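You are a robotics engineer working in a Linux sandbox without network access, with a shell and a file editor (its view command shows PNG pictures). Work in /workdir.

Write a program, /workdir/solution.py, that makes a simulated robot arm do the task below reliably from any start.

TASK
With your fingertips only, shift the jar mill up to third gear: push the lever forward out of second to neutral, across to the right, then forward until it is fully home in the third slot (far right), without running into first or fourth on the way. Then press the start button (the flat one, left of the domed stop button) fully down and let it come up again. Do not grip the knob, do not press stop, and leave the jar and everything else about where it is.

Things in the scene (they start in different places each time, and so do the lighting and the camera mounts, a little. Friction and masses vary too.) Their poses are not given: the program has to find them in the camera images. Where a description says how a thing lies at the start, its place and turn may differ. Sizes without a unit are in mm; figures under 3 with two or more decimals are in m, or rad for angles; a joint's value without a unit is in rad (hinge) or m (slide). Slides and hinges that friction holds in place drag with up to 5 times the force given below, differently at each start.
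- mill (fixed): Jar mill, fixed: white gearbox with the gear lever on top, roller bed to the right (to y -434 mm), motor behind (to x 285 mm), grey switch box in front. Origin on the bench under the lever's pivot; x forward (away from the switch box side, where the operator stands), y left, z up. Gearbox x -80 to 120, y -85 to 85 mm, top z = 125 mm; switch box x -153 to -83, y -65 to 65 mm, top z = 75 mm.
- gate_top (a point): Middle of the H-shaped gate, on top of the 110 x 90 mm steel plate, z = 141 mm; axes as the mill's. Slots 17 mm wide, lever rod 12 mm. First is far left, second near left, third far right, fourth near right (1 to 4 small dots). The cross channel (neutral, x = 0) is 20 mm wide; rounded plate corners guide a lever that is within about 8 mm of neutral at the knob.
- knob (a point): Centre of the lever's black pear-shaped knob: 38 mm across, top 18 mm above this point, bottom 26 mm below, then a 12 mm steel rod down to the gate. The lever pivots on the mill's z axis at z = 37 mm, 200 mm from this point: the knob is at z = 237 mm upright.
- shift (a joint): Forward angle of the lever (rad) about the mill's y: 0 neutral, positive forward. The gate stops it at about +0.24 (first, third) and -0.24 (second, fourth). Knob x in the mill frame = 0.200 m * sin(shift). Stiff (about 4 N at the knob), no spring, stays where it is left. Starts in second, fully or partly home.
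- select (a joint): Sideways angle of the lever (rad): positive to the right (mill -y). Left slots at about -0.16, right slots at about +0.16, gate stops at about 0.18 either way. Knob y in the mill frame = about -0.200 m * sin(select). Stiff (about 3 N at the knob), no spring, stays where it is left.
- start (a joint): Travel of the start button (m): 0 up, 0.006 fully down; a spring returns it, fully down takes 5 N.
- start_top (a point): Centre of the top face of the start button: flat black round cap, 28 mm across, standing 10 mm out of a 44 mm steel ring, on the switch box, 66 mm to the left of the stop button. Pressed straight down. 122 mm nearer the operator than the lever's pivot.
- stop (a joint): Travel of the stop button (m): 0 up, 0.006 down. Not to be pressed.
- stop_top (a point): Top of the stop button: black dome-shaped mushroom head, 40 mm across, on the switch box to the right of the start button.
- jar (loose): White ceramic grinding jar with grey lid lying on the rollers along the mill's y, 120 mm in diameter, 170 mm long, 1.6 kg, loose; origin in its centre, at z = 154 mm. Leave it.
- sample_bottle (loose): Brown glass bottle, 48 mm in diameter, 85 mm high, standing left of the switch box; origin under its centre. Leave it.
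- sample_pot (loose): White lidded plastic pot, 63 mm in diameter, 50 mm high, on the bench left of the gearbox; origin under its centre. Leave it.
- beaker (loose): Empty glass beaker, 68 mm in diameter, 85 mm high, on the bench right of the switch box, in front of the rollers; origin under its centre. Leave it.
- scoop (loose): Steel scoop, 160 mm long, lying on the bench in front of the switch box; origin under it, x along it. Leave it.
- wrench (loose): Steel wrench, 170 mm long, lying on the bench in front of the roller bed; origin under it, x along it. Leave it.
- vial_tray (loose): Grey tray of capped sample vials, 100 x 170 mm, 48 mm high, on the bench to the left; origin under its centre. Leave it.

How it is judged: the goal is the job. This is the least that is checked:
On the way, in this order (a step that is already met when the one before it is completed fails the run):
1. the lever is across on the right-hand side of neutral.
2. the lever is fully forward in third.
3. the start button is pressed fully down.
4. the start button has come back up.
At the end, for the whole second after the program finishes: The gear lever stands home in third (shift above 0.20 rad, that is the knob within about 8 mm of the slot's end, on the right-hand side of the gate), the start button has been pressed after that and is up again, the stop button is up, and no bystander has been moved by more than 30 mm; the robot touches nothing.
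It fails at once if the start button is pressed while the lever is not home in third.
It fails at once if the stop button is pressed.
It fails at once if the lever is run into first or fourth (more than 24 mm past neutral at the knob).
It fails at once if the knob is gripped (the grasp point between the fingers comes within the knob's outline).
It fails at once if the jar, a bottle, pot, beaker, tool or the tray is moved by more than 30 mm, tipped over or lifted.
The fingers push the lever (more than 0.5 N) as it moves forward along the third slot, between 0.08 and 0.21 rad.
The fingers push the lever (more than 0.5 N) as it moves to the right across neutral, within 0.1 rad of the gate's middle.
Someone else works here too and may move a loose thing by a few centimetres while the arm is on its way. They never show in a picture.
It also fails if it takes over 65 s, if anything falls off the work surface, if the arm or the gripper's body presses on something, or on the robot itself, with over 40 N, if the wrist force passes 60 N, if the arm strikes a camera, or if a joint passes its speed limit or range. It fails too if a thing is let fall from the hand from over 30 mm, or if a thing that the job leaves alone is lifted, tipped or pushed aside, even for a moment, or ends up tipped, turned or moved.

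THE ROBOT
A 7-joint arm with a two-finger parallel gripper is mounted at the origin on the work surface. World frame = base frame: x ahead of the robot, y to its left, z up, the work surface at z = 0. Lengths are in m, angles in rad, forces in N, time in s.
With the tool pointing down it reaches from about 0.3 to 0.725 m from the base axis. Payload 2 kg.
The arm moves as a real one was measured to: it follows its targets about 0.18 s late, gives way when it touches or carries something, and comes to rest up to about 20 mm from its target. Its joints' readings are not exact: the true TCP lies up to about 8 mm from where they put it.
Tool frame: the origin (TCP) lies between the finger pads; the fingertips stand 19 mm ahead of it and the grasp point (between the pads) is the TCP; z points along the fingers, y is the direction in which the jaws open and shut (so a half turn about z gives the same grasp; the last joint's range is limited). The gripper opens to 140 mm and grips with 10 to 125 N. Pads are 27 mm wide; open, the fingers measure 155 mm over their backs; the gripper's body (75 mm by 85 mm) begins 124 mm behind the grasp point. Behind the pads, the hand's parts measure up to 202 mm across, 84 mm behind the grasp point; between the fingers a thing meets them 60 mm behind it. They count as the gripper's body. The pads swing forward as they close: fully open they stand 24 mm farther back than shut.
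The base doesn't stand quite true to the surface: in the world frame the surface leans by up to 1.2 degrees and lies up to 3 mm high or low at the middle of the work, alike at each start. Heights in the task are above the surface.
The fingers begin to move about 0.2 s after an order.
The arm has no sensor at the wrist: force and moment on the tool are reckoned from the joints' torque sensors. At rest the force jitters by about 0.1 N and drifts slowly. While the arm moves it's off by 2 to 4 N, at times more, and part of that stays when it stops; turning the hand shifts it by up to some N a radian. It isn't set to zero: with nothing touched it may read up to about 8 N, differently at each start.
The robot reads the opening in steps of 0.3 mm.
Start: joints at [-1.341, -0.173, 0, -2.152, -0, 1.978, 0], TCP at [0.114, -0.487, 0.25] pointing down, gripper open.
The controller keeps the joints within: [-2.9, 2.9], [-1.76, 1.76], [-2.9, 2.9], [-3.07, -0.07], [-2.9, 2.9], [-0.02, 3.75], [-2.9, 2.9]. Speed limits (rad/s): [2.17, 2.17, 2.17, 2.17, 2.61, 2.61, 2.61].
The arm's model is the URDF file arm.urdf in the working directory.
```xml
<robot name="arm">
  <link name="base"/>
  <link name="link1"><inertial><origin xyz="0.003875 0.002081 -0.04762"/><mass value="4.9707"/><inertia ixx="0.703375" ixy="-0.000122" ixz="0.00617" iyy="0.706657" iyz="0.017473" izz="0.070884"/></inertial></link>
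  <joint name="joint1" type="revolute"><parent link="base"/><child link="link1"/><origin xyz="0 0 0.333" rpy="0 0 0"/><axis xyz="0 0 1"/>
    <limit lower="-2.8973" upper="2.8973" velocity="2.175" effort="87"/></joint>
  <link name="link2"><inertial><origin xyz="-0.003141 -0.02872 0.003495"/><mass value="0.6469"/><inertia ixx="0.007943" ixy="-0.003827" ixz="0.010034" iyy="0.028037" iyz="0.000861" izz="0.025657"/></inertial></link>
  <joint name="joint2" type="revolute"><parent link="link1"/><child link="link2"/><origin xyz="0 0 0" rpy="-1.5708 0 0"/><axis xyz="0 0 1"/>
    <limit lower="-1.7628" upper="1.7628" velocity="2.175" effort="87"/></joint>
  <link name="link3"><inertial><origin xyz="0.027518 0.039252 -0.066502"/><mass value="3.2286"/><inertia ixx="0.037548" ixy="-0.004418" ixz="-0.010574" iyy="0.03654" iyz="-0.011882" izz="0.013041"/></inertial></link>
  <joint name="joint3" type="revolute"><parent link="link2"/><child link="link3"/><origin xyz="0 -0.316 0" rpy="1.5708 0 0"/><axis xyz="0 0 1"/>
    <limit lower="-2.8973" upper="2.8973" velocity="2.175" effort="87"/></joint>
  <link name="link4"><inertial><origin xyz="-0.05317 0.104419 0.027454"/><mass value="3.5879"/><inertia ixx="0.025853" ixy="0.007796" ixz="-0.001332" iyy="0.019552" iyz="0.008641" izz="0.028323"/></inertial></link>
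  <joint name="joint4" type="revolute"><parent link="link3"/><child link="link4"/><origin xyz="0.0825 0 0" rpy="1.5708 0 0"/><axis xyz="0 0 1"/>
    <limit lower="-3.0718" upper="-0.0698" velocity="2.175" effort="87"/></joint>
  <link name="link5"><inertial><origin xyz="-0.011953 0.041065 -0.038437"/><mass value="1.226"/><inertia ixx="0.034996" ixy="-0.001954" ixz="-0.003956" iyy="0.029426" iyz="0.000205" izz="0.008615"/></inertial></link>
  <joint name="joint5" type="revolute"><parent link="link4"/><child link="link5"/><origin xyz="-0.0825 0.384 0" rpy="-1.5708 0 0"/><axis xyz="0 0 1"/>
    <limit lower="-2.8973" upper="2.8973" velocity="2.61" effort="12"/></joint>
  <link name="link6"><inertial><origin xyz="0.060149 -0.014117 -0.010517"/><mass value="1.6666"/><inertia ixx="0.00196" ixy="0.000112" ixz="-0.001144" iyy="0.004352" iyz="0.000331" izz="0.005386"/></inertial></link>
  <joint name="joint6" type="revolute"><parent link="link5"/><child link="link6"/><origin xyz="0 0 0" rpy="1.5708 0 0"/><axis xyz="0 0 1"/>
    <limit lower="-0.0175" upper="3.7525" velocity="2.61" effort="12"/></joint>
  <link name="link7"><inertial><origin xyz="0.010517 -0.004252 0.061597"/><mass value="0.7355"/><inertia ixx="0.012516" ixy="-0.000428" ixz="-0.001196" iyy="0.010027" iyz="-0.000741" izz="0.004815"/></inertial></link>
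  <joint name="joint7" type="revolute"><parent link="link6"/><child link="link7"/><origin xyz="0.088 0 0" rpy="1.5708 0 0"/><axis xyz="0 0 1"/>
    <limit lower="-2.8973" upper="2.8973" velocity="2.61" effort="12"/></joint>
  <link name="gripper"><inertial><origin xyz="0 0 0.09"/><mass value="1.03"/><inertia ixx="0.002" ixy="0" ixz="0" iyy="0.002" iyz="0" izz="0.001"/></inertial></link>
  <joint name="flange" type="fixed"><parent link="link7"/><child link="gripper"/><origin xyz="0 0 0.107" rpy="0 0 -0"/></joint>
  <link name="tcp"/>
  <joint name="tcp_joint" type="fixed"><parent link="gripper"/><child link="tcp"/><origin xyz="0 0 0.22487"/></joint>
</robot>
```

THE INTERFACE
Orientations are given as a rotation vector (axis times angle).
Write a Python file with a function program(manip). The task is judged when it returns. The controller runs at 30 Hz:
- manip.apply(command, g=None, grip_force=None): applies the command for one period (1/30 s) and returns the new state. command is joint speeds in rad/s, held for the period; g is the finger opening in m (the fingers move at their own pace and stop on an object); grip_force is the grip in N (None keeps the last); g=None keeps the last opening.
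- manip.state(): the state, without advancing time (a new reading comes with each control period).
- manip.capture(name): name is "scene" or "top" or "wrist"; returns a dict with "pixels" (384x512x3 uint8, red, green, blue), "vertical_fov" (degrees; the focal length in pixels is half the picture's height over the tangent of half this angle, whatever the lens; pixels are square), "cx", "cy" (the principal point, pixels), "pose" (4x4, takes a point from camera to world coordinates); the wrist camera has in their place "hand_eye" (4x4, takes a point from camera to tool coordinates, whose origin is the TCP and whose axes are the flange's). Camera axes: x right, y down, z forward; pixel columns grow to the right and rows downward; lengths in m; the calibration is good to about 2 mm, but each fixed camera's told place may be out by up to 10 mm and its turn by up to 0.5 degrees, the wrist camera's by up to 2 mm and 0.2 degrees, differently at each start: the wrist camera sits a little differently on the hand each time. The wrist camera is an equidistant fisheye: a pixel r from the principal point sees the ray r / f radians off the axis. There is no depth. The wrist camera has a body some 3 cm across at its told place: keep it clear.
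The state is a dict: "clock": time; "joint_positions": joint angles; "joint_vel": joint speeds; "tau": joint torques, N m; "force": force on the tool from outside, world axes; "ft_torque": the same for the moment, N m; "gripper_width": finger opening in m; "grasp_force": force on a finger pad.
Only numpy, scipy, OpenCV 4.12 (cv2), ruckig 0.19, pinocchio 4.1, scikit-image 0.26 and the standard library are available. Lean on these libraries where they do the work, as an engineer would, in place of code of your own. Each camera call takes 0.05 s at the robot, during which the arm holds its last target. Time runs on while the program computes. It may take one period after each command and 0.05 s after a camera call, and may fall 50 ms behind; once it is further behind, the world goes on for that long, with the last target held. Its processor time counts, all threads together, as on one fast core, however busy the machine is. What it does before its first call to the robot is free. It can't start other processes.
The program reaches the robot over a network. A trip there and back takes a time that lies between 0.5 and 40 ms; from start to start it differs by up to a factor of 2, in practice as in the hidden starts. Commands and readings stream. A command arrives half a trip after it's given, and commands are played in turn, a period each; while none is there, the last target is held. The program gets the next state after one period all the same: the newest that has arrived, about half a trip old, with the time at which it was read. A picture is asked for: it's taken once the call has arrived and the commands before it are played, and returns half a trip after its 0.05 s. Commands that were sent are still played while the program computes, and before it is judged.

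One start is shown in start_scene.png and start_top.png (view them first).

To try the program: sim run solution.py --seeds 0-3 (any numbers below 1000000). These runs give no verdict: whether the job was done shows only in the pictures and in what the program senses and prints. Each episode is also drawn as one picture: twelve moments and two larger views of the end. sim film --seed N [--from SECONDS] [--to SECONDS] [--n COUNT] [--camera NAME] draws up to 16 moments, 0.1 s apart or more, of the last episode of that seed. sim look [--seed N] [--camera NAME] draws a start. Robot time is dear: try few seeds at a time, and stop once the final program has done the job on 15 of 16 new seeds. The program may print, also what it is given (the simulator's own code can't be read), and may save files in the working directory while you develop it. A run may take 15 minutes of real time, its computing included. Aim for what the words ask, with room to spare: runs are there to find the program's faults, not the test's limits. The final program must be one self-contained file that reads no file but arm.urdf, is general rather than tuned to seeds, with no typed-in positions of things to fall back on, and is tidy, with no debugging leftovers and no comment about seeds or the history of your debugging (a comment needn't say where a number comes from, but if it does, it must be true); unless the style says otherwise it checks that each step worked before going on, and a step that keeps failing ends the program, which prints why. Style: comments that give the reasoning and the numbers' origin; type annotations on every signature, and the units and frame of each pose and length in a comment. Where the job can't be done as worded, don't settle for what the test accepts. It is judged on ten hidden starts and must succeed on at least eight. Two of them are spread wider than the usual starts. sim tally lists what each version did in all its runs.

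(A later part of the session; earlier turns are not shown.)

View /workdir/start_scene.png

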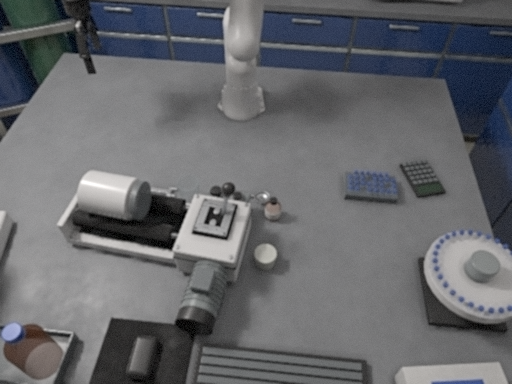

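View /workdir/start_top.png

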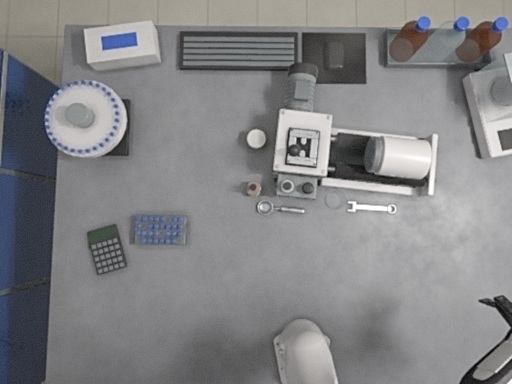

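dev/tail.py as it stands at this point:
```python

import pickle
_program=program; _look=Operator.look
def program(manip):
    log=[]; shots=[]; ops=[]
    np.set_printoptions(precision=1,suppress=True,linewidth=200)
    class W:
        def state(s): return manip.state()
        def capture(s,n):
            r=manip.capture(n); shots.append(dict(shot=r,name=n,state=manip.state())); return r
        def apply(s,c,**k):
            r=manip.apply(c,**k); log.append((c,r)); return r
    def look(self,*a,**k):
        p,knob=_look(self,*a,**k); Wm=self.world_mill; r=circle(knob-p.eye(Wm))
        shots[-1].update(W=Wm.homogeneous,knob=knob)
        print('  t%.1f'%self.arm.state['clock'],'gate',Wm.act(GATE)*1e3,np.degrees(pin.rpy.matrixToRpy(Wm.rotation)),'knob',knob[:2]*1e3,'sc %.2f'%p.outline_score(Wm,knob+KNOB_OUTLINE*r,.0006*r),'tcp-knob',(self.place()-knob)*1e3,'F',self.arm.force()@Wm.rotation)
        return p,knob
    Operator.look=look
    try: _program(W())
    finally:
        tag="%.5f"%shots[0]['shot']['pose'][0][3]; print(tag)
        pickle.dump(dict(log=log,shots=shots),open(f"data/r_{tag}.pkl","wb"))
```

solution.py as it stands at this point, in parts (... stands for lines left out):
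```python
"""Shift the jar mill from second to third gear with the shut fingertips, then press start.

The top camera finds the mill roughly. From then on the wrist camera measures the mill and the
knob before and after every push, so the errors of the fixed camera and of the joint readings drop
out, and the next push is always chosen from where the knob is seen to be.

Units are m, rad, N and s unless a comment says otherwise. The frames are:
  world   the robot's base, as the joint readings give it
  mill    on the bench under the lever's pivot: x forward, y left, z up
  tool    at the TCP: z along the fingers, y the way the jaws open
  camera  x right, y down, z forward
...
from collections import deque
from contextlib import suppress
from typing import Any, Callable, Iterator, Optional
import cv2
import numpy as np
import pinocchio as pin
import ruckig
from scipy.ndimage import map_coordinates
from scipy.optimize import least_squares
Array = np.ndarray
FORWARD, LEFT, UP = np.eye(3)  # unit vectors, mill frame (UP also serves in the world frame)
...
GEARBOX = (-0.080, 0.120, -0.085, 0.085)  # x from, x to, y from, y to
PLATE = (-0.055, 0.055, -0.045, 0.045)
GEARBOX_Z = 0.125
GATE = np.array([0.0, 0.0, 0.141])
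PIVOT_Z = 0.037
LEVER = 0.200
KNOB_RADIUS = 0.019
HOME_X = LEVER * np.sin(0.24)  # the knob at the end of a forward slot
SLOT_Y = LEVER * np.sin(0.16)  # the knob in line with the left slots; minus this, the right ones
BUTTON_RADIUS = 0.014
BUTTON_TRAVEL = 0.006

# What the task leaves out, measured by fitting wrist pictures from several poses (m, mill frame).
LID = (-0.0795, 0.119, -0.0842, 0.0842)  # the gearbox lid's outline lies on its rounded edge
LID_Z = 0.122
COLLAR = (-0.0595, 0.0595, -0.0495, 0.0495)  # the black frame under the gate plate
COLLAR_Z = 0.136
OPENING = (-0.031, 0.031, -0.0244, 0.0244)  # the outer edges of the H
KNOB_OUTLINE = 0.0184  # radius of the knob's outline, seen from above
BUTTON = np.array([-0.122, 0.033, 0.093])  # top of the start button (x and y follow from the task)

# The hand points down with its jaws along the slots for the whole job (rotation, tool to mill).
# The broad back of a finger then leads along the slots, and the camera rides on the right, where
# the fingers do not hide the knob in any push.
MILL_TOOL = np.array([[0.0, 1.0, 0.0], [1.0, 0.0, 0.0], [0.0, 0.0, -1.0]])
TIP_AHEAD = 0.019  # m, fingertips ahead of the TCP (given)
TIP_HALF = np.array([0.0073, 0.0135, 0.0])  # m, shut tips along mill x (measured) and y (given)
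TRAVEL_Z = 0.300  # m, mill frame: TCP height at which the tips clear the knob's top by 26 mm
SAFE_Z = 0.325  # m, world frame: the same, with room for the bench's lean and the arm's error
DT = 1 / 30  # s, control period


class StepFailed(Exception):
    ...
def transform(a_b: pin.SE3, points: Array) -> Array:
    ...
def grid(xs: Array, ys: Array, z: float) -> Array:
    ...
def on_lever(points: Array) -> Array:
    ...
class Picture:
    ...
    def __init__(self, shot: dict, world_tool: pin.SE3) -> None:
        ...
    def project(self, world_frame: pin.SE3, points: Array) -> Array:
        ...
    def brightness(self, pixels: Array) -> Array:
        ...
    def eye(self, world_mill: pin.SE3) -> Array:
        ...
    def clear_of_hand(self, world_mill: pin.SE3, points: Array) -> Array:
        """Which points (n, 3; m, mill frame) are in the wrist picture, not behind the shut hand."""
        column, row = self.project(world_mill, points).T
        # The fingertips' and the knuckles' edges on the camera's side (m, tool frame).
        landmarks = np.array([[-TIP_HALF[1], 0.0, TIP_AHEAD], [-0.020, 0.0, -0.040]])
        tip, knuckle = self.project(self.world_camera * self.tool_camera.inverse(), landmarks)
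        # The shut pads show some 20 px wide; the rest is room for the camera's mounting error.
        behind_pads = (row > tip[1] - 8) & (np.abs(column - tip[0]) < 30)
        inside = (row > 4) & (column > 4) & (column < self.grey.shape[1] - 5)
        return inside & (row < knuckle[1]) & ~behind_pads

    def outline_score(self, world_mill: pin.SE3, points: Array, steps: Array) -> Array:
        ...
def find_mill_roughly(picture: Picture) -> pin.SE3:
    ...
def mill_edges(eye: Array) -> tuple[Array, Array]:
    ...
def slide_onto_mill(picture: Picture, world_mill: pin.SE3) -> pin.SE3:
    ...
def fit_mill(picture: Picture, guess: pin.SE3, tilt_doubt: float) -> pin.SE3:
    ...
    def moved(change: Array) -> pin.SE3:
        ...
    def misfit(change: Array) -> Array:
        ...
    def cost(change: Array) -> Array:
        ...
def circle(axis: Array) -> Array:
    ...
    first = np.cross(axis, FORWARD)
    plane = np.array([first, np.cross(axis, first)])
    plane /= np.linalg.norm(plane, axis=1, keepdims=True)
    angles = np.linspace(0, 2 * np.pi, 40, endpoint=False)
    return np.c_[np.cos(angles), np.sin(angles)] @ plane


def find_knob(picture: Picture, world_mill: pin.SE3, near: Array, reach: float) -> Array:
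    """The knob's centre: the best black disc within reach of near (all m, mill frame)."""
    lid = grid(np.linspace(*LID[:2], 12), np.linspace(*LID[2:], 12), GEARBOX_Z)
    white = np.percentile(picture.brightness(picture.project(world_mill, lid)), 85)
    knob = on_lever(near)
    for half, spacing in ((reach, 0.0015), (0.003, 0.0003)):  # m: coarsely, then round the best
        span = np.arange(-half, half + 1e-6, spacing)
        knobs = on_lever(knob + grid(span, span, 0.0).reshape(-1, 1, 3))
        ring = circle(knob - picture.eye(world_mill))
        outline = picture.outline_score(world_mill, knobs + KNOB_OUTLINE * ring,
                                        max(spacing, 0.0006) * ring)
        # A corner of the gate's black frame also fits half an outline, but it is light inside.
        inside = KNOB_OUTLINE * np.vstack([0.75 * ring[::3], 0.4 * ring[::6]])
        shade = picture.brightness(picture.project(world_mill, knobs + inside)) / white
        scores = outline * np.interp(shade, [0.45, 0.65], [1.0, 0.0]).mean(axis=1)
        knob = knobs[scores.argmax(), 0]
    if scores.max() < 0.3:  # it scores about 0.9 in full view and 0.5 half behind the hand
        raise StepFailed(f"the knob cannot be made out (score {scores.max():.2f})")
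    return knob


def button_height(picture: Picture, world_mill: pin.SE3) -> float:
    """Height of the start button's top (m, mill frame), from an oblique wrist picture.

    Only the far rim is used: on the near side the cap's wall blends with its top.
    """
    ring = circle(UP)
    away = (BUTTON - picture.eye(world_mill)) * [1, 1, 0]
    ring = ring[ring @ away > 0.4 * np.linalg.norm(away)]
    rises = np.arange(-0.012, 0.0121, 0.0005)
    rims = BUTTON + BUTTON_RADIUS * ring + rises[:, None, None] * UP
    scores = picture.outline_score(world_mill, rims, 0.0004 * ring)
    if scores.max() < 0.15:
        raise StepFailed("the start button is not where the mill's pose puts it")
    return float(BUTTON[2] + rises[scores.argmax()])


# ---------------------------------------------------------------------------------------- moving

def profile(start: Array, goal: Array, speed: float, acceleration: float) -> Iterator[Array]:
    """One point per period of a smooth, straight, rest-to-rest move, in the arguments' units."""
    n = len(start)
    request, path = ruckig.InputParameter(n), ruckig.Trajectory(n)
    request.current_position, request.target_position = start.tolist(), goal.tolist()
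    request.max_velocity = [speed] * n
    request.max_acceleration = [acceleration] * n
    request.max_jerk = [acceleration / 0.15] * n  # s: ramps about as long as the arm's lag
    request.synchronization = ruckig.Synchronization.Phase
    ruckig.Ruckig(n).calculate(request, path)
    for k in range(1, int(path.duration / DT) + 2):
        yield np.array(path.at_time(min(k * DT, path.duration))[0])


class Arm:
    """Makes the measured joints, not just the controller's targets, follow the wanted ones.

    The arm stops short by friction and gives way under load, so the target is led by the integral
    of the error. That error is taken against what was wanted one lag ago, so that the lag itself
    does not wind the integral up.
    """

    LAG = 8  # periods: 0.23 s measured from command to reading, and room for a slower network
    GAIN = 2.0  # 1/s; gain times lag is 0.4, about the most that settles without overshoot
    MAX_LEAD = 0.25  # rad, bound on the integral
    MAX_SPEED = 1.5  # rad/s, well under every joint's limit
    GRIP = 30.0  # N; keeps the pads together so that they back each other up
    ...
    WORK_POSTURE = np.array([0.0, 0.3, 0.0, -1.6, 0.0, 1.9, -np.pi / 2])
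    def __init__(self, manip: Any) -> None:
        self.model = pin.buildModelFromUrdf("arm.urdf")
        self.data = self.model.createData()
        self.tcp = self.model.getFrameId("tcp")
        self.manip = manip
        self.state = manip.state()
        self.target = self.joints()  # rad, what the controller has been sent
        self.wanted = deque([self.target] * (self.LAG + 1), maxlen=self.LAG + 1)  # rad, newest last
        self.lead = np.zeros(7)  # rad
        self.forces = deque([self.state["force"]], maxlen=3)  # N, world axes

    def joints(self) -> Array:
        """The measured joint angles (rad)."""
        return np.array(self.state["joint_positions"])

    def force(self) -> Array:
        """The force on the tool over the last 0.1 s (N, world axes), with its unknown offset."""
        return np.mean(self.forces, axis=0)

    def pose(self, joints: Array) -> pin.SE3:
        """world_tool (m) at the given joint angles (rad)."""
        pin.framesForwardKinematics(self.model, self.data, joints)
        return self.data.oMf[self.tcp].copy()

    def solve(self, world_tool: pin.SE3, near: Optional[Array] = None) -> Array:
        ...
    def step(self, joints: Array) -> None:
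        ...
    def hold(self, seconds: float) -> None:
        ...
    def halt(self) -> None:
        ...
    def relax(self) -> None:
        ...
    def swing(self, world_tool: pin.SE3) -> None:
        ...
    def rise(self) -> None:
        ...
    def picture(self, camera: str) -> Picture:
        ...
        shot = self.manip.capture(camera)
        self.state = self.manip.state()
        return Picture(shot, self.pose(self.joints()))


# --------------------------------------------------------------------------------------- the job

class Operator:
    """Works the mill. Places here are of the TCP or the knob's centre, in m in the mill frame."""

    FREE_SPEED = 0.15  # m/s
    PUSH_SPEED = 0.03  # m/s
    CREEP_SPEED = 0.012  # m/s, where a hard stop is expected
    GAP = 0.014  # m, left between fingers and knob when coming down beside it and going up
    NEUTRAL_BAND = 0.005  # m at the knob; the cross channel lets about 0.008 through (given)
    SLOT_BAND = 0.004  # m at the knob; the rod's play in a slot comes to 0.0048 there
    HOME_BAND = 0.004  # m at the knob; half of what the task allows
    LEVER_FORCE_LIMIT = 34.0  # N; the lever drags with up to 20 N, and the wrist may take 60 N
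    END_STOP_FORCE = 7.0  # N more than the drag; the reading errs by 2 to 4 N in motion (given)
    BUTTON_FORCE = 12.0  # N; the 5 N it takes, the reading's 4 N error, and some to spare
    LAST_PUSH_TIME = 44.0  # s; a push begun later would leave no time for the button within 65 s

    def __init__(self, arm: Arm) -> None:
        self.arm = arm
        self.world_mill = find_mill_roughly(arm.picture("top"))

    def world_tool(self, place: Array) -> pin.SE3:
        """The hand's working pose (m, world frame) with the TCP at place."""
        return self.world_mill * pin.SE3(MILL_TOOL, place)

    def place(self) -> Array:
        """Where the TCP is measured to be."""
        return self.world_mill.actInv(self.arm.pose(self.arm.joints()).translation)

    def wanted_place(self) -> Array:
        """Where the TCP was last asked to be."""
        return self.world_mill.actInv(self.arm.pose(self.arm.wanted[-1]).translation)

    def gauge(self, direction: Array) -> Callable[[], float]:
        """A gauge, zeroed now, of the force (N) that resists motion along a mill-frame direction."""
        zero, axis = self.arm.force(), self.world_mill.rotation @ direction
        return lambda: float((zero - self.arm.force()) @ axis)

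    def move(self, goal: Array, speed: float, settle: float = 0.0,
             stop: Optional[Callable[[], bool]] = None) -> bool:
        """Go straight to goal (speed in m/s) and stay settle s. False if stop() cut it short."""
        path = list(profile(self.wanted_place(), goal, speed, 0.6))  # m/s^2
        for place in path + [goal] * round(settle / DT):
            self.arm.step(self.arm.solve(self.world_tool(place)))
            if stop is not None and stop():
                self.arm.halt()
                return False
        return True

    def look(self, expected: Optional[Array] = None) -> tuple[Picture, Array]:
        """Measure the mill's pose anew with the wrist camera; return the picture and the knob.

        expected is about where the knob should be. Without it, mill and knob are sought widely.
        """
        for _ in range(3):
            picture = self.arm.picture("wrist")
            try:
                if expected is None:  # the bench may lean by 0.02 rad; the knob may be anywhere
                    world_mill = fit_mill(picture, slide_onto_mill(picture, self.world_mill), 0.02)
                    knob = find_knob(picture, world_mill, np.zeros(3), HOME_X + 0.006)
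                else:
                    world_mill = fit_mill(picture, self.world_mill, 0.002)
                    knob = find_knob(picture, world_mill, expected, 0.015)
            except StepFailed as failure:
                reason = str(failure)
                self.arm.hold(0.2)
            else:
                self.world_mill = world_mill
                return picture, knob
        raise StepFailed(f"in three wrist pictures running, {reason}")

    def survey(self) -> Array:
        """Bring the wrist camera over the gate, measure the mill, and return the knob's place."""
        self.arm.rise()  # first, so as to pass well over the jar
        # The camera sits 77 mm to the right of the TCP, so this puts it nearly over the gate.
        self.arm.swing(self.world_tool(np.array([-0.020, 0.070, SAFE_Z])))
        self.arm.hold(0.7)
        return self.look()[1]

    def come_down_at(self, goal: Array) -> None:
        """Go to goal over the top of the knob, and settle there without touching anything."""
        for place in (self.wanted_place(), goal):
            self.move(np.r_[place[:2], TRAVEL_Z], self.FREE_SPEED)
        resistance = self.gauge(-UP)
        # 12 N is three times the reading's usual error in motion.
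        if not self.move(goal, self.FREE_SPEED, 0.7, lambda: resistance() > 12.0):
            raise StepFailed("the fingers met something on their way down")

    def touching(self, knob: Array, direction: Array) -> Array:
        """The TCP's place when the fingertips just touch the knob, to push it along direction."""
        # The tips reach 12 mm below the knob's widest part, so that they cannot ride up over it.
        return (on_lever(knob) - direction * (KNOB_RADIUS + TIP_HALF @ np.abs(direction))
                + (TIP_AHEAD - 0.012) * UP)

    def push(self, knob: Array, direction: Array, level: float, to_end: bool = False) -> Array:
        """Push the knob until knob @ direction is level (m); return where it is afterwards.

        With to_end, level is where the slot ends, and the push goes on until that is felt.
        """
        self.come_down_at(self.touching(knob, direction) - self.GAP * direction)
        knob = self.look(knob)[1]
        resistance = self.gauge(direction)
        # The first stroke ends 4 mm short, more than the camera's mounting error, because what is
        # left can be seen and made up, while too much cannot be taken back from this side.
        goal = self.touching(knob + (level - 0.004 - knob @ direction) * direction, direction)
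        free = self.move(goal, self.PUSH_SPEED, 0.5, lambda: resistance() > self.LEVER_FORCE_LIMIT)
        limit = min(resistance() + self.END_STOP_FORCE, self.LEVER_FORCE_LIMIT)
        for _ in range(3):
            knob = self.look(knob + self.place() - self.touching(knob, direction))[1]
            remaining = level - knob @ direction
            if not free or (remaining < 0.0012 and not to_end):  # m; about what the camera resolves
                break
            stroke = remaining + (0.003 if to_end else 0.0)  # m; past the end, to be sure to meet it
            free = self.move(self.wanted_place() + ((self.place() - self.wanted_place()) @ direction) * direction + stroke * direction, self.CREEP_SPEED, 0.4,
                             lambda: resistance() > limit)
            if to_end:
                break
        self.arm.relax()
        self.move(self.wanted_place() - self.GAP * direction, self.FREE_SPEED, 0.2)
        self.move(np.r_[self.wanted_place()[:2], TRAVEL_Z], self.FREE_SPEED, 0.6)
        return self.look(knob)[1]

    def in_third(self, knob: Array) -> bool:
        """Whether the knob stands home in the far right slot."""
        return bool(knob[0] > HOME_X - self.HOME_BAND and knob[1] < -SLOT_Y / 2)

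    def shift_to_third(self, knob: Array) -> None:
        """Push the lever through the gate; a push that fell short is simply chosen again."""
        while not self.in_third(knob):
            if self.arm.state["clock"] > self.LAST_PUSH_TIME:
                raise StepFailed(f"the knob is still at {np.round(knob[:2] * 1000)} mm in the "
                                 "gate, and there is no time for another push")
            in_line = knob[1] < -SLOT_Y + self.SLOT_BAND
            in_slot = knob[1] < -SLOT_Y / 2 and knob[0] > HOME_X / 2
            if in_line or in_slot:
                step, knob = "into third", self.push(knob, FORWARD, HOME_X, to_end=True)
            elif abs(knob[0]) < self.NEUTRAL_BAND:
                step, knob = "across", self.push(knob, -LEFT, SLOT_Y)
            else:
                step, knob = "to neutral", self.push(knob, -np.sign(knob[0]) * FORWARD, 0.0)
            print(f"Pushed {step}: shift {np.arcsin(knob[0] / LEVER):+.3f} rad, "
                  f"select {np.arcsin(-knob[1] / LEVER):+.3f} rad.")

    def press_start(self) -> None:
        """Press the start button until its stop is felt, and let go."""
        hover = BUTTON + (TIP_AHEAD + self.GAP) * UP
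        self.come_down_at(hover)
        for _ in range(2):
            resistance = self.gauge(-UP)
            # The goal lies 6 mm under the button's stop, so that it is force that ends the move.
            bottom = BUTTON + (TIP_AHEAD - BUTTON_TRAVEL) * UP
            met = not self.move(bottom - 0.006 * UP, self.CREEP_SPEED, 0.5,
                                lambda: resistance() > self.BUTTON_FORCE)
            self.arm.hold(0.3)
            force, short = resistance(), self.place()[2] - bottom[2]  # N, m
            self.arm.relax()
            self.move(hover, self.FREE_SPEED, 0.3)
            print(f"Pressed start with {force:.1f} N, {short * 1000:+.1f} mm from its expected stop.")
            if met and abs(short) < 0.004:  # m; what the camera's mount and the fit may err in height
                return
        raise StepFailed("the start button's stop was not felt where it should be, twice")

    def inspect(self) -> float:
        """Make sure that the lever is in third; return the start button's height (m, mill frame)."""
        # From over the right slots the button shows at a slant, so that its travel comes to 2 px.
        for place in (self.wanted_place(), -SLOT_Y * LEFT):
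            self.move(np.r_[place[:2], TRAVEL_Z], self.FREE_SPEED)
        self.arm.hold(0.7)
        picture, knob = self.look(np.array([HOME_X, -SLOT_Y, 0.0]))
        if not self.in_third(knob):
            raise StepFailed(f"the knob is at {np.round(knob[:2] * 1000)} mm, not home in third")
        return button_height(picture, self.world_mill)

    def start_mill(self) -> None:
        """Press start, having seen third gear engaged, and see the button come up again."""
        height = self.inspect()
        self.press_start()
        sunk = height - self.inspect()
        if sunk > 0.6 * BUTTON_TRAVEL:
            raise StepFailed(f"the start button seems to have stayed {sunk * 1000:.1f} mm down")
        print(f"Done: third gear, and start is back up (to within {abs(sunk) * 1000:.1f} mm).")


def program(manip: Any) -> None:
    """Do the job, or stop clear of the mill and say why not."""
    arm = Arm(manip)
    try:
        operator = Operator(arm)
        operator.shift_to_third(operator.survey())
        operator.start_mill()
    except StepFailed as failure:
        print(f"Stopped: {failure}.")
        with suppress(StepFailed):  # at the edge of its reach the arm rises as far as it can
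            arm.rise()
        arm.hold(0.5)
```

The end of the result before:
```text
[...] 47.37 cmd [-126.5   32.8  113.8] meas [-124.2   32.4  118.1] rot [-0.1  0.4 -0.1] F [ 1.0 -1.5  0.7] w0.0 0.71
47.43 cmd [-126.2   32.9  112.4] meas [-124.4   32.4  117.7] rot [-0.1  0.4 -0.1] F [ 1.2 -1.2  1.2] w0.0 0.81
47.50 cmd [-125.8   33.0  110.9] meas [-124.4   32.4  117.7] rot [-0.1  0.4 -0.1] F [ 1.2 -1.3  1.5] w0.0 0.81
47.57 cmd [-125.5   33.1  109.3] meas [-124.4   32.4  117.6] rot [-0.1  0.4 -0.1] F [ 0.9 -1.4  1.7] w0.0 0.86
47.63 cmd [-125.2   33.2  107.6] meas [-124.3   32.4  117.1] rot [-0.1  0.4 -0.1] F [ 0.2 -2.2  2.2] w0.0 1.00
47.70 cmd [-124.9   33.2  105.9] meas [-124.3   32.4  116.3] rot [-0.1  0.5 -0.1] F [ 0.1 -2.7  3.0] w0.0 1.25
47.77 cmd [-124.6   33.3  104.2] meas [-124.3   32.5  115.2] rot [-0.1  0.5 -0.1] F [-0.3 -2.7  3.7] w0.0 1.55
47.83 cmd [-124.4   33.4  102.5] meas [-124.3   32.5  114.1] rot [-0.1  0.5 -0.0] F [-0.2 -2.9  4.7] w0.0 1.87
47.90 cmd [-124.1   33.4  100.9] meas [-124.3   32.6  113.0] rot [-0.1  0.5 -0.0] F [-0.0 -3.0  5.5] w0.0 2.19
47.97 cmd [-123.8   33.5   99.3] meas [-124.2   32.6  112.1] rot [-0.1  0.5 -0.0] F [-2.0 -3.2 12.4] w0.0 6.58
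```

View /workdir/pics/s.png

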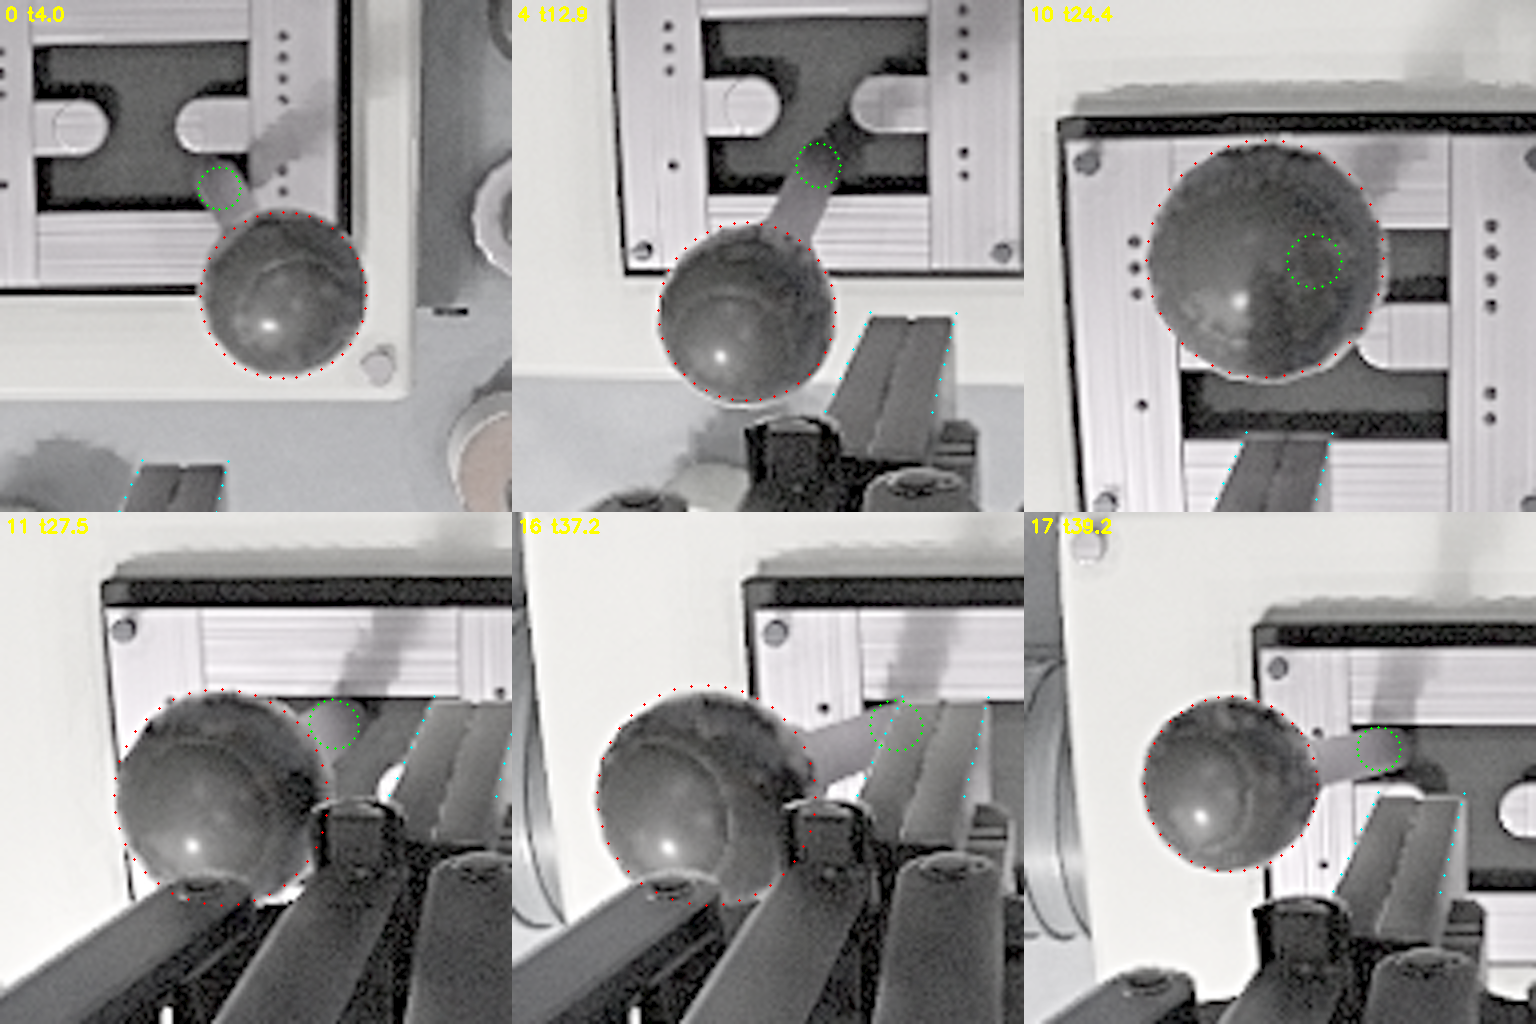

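```bash
cd /workdir; python3 - <<'E'
s=open('solution.py').read()
def rep(a,b):
    global s
    assert s.count(a)==1,(a,s.count(a)); s=s.replace(a,b)
def cut(a,b,new):
    global s
    i=s.index(a); j=s.index(b,i); s=s[:i]+new+s[j:]
rep("with the shut fingertips","with the fingertips")
rep("is always chosen from where the knob is seen to be.","is always chosen from where the knob is seen to be. The gate's ends and the\nbutton's travel are found by feel.")
rep("BUTTON_RADIUS = 0.014\n","")
rep("SLOT_Y = LEVER","SIDE_Y = LEVER * np.sin(0.18)  # the knob against the gate's side\nSLOT_Y = LEVER")
cut("BUTTON = np.array","\n# The hand points",'''
# Measured by touch (m, mill frame).
BUTTON = np.array([-0.122, 0.033, 0.099])  # top of the start button (x and y follow from the task)
GIVE = 0.005  # a finger travels this far after touching the knob before the lever slides
''')
rep("TIP_HALF = np.array([0.0073, 0.0135, 0.0])  # m, shut tips along mill x (measured) and y (given)","PAD_THICKNESS = 0.0075  # m: 155 mm over the fingers' backs at an opening of 140 mm (given)\nPAD_WIDTH = 0.027  # m (given)")
rep("-TIP_HALF[1]","-PAD_WIDTH / 2")
rep("not behind the shut hand","not behind the hand")
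rep("# The shut pads show some 20 px wide; the rest","# The pads span up to 44 px as used here; the rest")
rep("def find_knob(picture: Picture, world_mill: pin.SE3, near: Array, reach: float) -> Array:\n    \"\"\"The knob's centre: the best black disc within reach of near (all m, mill frame).\"\"\"",
'''def find_knob(picture: Picture, world_mill: pin.SE3, near: Array, reach: float,
              least_score: float) -> Array:
    """The knob's centre: the best black disc within reach of near (all m, mill frame).

    The knob scores about 0.9 in full view, and 0.5 when half behind the hand.
    """''')
rep("< 0.3:  # it scores about 0.9 in full view and 0.5 half behind the hand","< least_score:")
cut("def button_height","# ---------------------------------------------------------------------------------------- moving","")
rep("GRIP = 30.0  # N; keeps the pads together so that they back each other up","GRIP = 60.0  # N; more than any push, so that the jaws keep their opening")
rep("gain times lag is 0.4, about the most that settles without overshoot","gain times lag is about 0.5, which settles with hardly any overshoot")
rep("        self.lead = np.zeros(7)  # rad\n","        self.lead = np.zeros(7)  # rad\n        self.opening = 0.0  # m, ordered with every command\n")
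rep("g=0.0,","g=self.opening,")
rep('''    def pose(self''','''    def tips_touch(self) -> bool:
        """Whether the fingertips bear on something; unlike force(), this holds good in motion."""
        # N; the pad reads 0 when free, and 0.7 at the first touch of the button (measured).
        return bool(self.state["grasp_force"] > 0.3)

    def pose(self''')
cut("class Operator","def program",'''class Operator:
    """Works the mill. Places and directions are in the mill frame; places in m."""

    FREE_SPEED = 0.15  # m/s
    PUSH_SPEED = 0.035  # m/s
    CREEP_SPEED = 0.012  # m/s, where a hard stop is expected
    GAP = 0.014  # m, left between the fingers and a thing when coming up to it or leaving it
    NEUTRAL_BAND = 0.006  # m at the knob; the cross channel takes about 0.008 (given)
    SLOT_BAND = 0.006  # m at the knob: the rod's play of 0.0048, and a little of the round corner
    HOME_BAND = 0.010  # m at the knob: the give, and twice the camera's error
    LEVER_FORCE_LIMIT = 36.0  # N; the lever drags with up to 20 N, and the wrist may take 60 N
    END_STOP_FORCE = 11.0  # N more than the drag; the reading errs by 2 to 4 N in motion (given)
    BUTTON_FORCE = 12.0  # N; the 5 N it takes, the reading's 4 N error, and some to spare
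    LAST_PUSH_TIME = 46.0  # s; a push takes about 8 s and the button 10 s, of the 65 s allowed

    def __init__(self, arm: Arm) -> None:
        self.arm = arm
        self.world_mill = find_mill_roughly(arm.picture("top"))

    def world_tool(self, place: Array) -> pin.SE3:
        """The hand's working pose (m, world frame) with the TCP at place."""
        return self.world_mill * pin.SE3(MILL_TOOL, place)

    def place(self) -> Array:
        """Where the TCP is measured to be."""
        return self.world_mill.actInv(self.arm.pose(self.arm.joints()).translation)

    def wanted_place(self) -> Array:
        """Where the TCP was last asked to be."""
        return self.world_mill.actInv(self.arm.pose(self.arm.wanted[-1]).translation)

    def gauge(self, direction: Array) -> Callable[[], float]:
        """A gauge, zeroed now, of the force (N) that resists motion along direction."""
        zero, axis = self.arm.force(), self.world_mill.rotation @ direction
        return lambda: float((zero - self.arm.force()) @ axis)

    def move(self, goal: Array, speed: float, wait: float = 0.0,
             until: Optional[Callable[[], bool]] = None) -> bool:
        """Lead the TCP straight to goal at speed (m/s) and wait there (s), or until a condition.

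        Returns whether the condition came true.
        """
        path = list(profile(self.wanted_place(), goal, speed, 0.6))  # m/s^2
        for place in path + [goal] * round(wait / DT):
            self.arm.step(self.arm.solve(self.world_tool(place)))
            if until is not None and until():
                return True
        return False

    def lift(self) -> None:
        """Bring the TCP straight to its travelling height."""
        self.move(np.r_[self.wanted_place()[:2], TRAVEL_Z], self.FREE_SPEED)

    def look_from_above(self, first: bool = False) -> Array:
        """Measure the mill anew and return the knob's centre, with the hand clear above it."""
        start = self.wanted_place()
        # Should glare or shadow spoil the picture, another angle helps. Steps back towards the
        # robot stay within reach, and steps to the left keep the hand out of the view.
        for aside in (np.zeros(3), -0.04 * FORWARD, 0.04 * (LEFT - FORWARD)):
            self.move(start + aside, self.FREE_SPEED, 0.6)
            picture = self.arm.picture("wrist")
            try:
                # Tilt (rad): the bench may lean by 0.02; once measured it is all but settled.
                world_mill = (fit_mill(picture, slide_onto_mill(picture, self.world_mill), 0.02)
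                              if first else fit_mill(picture, self.world_mill, 0.002))
                knob = find_knob(picture, world_mill, np.zeros(3), HOME_X + 0.005, 0.5)
            except StepFailed as failure:
                print(f"Picture not used: {failure}.")
            else:
                self.world_mill = world_mill
                return knob
        raise StepFailed("the mill and its knob could not be measured from any of three viewpoints")

    def survey(self) -> Array:
        """Bring the wrist camera over the gate, measure the mill, and return the knob's centre."""
        self.arm.rise()  # first, so as to pass well over the jar
        # The camera sits 77 mm to the right of the TCP, so this puts it nearly over the gate.
        self.arm.swing(self.world_tool(np.array([-0.020, 0.070, SAFE_Z])))
        return self.look_from_above(first=True)

    def come_down_at(self, goal: Array) -> None:
        """Take the TCP over the top of the knob and down to goal, touching nothing."""
        self.move(np.r_[goal[:2], TRAVEL_Z], self.FREE_SPEED, 0.2)  # the wait lets the arm catch up
        resistance = self.gauge(-UP)
        # 15 N is some four times the reading's usual error in motion.
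        if self.move(goal, self.FREE_SPEED, 0.7, lambda: resistance() > 15.0):
            raise StepFailed("the fingers met something on their way down")
        # The joint readings' error changes by a millimetre or two on the way. A fresh fit takes
        # that out, but the job can do without it.
        with suppress(StepFailed):
            self.world_mill = fit_mill(self.arm.picture("wrist"), self.world_mill, 0.002)

    def grip_offset(self, direction: Array) -> Array:
        """From the knob's centre to the TCP, when the fingers just touch it to push that way."""
        face = abs(direction @ [self.arm.opening / 2 + PAD_THICKNESS, PAD_WIDTH / 2, 0.0])
        # The tips reach 13 mm below the knob's widest part, so that they cannot ride up over it.
        return -(KNOB_RADIUS + face) * direction + (TIP_AHEAD - 0.013) * UP

    def stroke(self, goal: Array, direction: Array, speed: float,
               resistance: Callable[[], float]) -> None:
        """Push until the TCP has really got as far as goal, however much the lever drags."""
        # The arm runs on by about 1.5 mm after it is halted.
        self.move(goal, speed, 2.0, lambda: (goal - self.place()) @ direction < 0.0015
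                  or resistance() > self.LEVER_FORCE_LIMIT)

    def push(self, knob: Array, direction: Array, level: float) -> Callable[[], float]:
        """Come down behind the knob and push it to knob @ direction = level (m), less the give.

        The fingers stay on the knob. Returns the gauge of the pushing force.
        """
        # With the give, a finger's back is too thin to keep the grasp point well outside the knob,
        # so the jaws are parted to push along the slots. Both fingers stay on one side of the knob.
        self.arm.opening = 0.014 * abs(direction[0])
        offset = self.grip_offset(direction)
        self.come_down_at(knob + offset - self.GAP * direction)
        resistance = self.gauge(direction)
        goal = on_lever(knob + max(level - knob @ direction, GIVE) * direction)
        self.stroke(goal + offset, direction, self.PUSH_SPEED, resistance)
        return resistance

    def let_go(self, direction: Array) -> Array:
        """Back off after a push along direction, rise, and return where the knob is then seen."""
        self.arm.relax()
        goal = self.place() - (GIVE + self.GAP) * direction
        # Rising while still against the knob would drag it, so the arm must really be clear.
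        self.move(goal, self.FREE_SPEED, 1.0,
                  lambda: (self.place() - goal) @ direction < self.GAP / 2)
        self.lift()
        return self.look_from_above()

    def push_to_neutral(self, knob: Array) -> Array:
        """Push the knob along its slot to neutral, by sight as there is no stop; return it."""
        direction = -np.sign(knob[0]) * FORWARD
        # Aim 2 mm short: what is left can be made up, while too much needs a push from the far side.
        resistance = self.push(knob, direction, GIVE - 0.002)
        self.arm.hold(0.4)
        with suppress(StepFailed):  # the knob is half hidden here; the look from above decides
            picture = self.arm.picture("wrist")
            expected = self.place() - self.grip_offset(direction) - GIVE * direction
            # The narrow search also bounds the correction, far short of first gear.
            knob = find_knob(picture, fit_mill(picture, self.world_mill, 0.002), expected, 0.006, 0.3)
            short = -knob @ direction  # m
            if short > self.NEUTRAL_BAND / 2:
                self.stroke(self.place() + short * direction, direction, self.CREEP_SPEED, resistance)
        return self.let_go(direction)

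    def push_to_stop(self, knob: Array, direction: Array, level: float) -> tuple[Array, bool]:
        """Push the knob against the gate, expected at knob @ direction = level (m).

        Returns the knob's centre afterwards and whether the stop was felt.
        """
        resistance = self.push(knob, direction, level - 0.006)  # m; clear of the stop for certain
        limit = min(resistance() + self.END_STOP_FORCE, self.LEVER_FORCE_LIMIT)
        # The goal lies well beyond the stop, so that it is force that ends the move.
        felt = self.move(self.wanted_place() + 0.020 * direction, self.CREEP_SPEED, 1.5,
                         lambda: resistance() > limit)
        return self.let_go(direction), felt

    def in_third(self, knob: Array) -> bool:
        """Whether the knob is seen at the end of the far right slot."""
        return bool(knob[0] > HOME_X - self.HOME_BAND and knob[1] < -SLOT_Y / 2)

    def shift_to_third(self, knob: Array) -> None:
        """Push the lever through the gate until third is both felt and seen.

        A push that fell short is simply chosen again.
        """
        home = False
        while not home:
            if self.arm.state["clock"] > self.LAST_PUSH_TIME:
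                raise StepFailed("the lever is not home in third, and no time is left for a push")
            in_line = knob[1] < -SLOT_Y + self.SLOT_BAND
            in_slot = knob[1] < -SLOT_Y / 2 and knob[0] > HOME_X / 2
            if in_line or in_slot:
                knob, felt = self.push_to_stop(knob, FORWARD, HOME_X)
                step, home = "into third", felt and self.in_third(knob)
            elif abs(knob[0]) < self.NEUTRAL_BAND:
                step, knob = "across", self.push_to_stop(knob, -LEFT, SIDE_Y)[0]
            else:
                step, knob = "to neutral", self.push_to_neutral(knob)
            print(f"Pushed {step}: shift {np.arcsin(knob[0] / LEVER):+.3f} rad, "
                  f"select {np.arcsin(-knob[1] / LEVER):+.3f} rad.")

    def press_once(self, hover: Array) -> bool:
        """Press the start button from hover and return there. True if it went down and came up."""
        resistance = self.gauge(-UP)
        below = hover - (self.GAP + BUTTON_TRAVEL + 0.010) * UP  # so that force ends the move
        self.move(below, self.CREEP_SPEED, 0.0,
                  lambda: self.arm.tips_touch() or resistance() > self.BUTTON_FORCE)
        top = self.place()[2]
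        felt = self.move(below, self.CREEP_SPEED, 1.0, lambda: resistance() > self.BUTTON_FORCE)
        self.arm.halt()
        self.arm.hold(0.3)
        bottom = self.place()[2]
        self.arm.relax()
        # The spring keeps the cap against the rising tips for as far as the cap comes up.
        self.move(hover, self.CREEP_SPEED, 0.0, lambda: not self.arm.tips_touch())
        down, up = top - bottom, self.place()[2] - bottom  # m
        self.move(hover, self.FREE_SPEED)
        print(f"Pressed start: {down * 1000:.1f} mm down, {up * 1000:.1f} mm back up.")
        # Touch is noticed up to a millimetre late, so a little of the travel may go unmeasured.
        return felt and min(down, up) > 0.7 * BUTTON_TRAVEL

    def press_start(self) -> None:
        """Press start, rise clear, and see that the lever is still in third."""
        self.arm.opening = 0.0
        hover = BUTTON + (TIP_AHEAD + self.GAP) * UP
        self.come_down_at(hover)
        if not (self.press_once(hover) or self.press_once(hover)):
            raise StepFailed("in two tries the start button was not felt to go down and come up")
        self.lift()
        if not self.in_third(self.look_from_above()):
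            raise StepFailed("the lever is no longer in third")


''')
rep("        operator.start_mill()\n","        operator.press_start()\n        print(\"Done: the lever is in third and start has been pressed.\")\n")
rep("        with suppress(StepFailed):  # at the edge","        arm.relax()\n        with suppress(StepFailed):  # at the edge")
s=s.replace("grip_offset","touch_offset")
rep("        # The arm runs on by about 1.5 mm after it is halted.\n","        # The last 1.5 mm come slowly and are not waited for.\n")
open('solution.py','w').write(s)
E
cat > dev/tail.py <<'E'

import pickle
_program=program; _fk=find_knob; _fm=fit_mill; _lg=Operator.let_go; _push=Operator.push
def program(manip):
    global find_knob,fit_mill
    log=[]; shots=[]
    np.set_printoptions(precision=1,suppress=True,linewidth=200)
    class W:
        def state(s): return manip.state()
        def capture(s,n):
            r=manip.capture(n); shots.append(dict(shot=r,name=n,state=manip.state())); return r
        def apply(s,c,**k):
            r=manip.apply(c,**k); log.append((c,r)); return r
    def fit_mill(*a):
        try: return _fm(*a)
        except StepFailed as e: print('  FIT',e); raise
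    def find_knob(p,Wm,*a):
        try: knob=_fk(p,Wm,*a)
        except StepFailed as e: print('  KNOB',e); raise
        r=circle(knob-p.eye(Wm)); shots[-1].update(W=Wm.homogeneous,knob=knob)
        tcp=Wm.actInv((p.world_camera*p.tool_camera.inverse()).translation)
        print('  t%.1f'%shots[-1]['state']['clock'],'gate',Wm.act(GATE)*1e3,np.degrees(pin.rpy.matrixToRpy(Wm.rotation)),'knob',knob[:2]*1e3,'sc %.2f'%p.outline_score(Wm,knob+KNOB_OUTLINE*r,.0006*r),'tcp-knob',(tcp-knob)*1e3)
        return knob
    def push(self,k,d,l):
        r=_push(self,k,d,l); print('  drag %.1f pad %.1f'%(r(),2*self.arm.state['grasp_force'])); return r
    def lg(self,d):
        print('  end',self.place()*1e3,'pad %.1f'%(2*self.arm.state['grasp_force']),'w %.1f'%(self.arm.state['gripper_width']*1e3),'lead %.2f'%np.abs(self.arm.lead).max()); return _lg(self,d)
    Operator.let_go=lg; Operator.push=push
    try: _program(W())
    finally:
        tag="%.5f"%shots[0]['shot']['pose'][0][3]; print(tag)
        pickle.dump(dict(log=log,shots=shots),open(f"data/r_{tag}.pkl","wb"))
E
cat solution.py dev/tail.py > dev/logged.py; sim run dev/logged.py --seeds 1-2
```

```text
seed 1: ran (41.4 s, 0.57 s of it while the program computed)
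  peaks (forces smoothed over 0.04 s; joint_speed as a share of its limit): {'wrist_N': 20.18, 'joint_speed': 0.46}
  printed:
      t4.0 gate [611.8 181.  140. ] [-0.3 -0.1 16.1] knob [-35.7  34.5] sc 0.90 tcp-knob [ 1.9 44.7 96.3]
      drag 5.8 pad 5.7
      t9.0 gate [610.8 179.1 140. ] [-0.4 -0.1 16.1] knob [ 3.5 32.6] sc 0.72 tcp-knob [-31.    2.8   6.9]
      end [-27.4  34.4 240.6] pad 5.0 w 13.8 lead 0.04
      t11.1 gate [611.7 178.9 139.8] [-0.4 -0.1 16. ] knob [ 3.3 33.3] sc 0.89 tcp-knob [-53.4   2.2  66.2]
    Pushed to neutral: shift +0.016 rad, select -0.167 rad.
      drag 5.9 pad 4.7
      end [  1.9  -5.2 242.1] pad 15.3 w -0.0 lead 0.04
      t20.5 gate [611.1 177.7 140. ] [-0.4 -0.1 15.9] knob [  3.6 -30.6] sc 0.83 tcp-knob [-1.9 45.6 64.3]
    Pushed across: shift +0.018 rad, select +0.154 rad.
      drag 5.3 pad 4.5
      end [ 13.9 -32.3 237.6] pad 17.0 w 13.8 lead 0.06
      t29.0 gate [610.7 177.6 139.1] [-0.4 -0.1 16. ] knob [ 44.1 -30.6] sc 0.98 tcp-knob [-52.3  -1.1  70.3]
    Pushed into third: shift +0.222 rad, select +0.154 rad.
    Pressed start: 6.2 mm down, 6.5 mm back up.
      t40.0 gate [611.2 180.3 140.7] [-0.4 -0.1 16.2] knob [ 41.7 -30.9] sc 0.84 tcp-knob [-167.2   65.9   69.2]
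    Done: the lever is in third and start has been pressed.
    0.37758
seed 2: ran (41.63 s, 0.53 s of it while the program computed)
  peaks (forces smoothed over 0.04 s; joint_speed as a share of its limit): {'wrist_N': 17.8, 'joint_speed': 0.46}
  printed:
      t4.0 gate [621.  146.6 138.6] [-0.9 -0.5 -1.5] knob [-20.4  33.3] sc 0.96 tcp-knob [ 8.6 29.9 96.1]
      drag 6.7 pad 5.4
      t8.8 gate [620.5 145.4 140. ] [-0.9 -0.5 -1.7] knob [-1.6 30.7] sc 0.71 tcp-knob [-28.8   3.6   6.3]
      end [-30.1  33.7 240.9] pad 5.3 w 13.8 lead 0.04
      t10.9 gate [621.  145.2 139.7] [-0.9 -0.5 -1.6] knob [-1.5 30.9] sc 0.97 tcp-knob [-50.9   2.7  65.3]
    Pushed to neutral: shift -0.008 rad, select -0.155 rad.
      drag 8.2 pad 4.7
      end [ -1.9  -6.7 240.2] pad 16.6 w -0.0 lead 0.05
      t20.6 gate [620.5 144.1 138.5] [-0.9 -0.5 -1.8] knob [ -1.2 -31.5] sc 0.82 tcp-knob [ 0.1 45.2 64.4]
    Pushed across: shift -0.006 rad, select +0.158 rad.
      drag 4.1 pad 4.6
      end [ 15.7 -32.6 236.5] pad 15.5 w 13.8 lead 0.06
      t29.4 gate [620.3 144.2 138.2] [-0.9 -0.5 -2. ] knob [ 44.1 -31.5] sc 0.98 tcp-knob [-50.5  -0.5  70.5]
    Pushed into third: shift +0.222 rad, select +0.158 rad.
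    Pressed start: 6.3 mm down, 6.5 mm back up.
      t40.2 gate [621.  146.4 140.3] [-0.9 -0.5 -1.5] knob [ 41.7 -32.1] sc 0.87 tcp-knob [-167.    66.8   69.1]
    Done: the lever is in third and start has been pressed.
    0.39258
seed 1 drawn, picture: /workdir/pics/film_14_1.png
seed 2 drawn, picture: /workdir/pics/film_14_2.png
2 run
```

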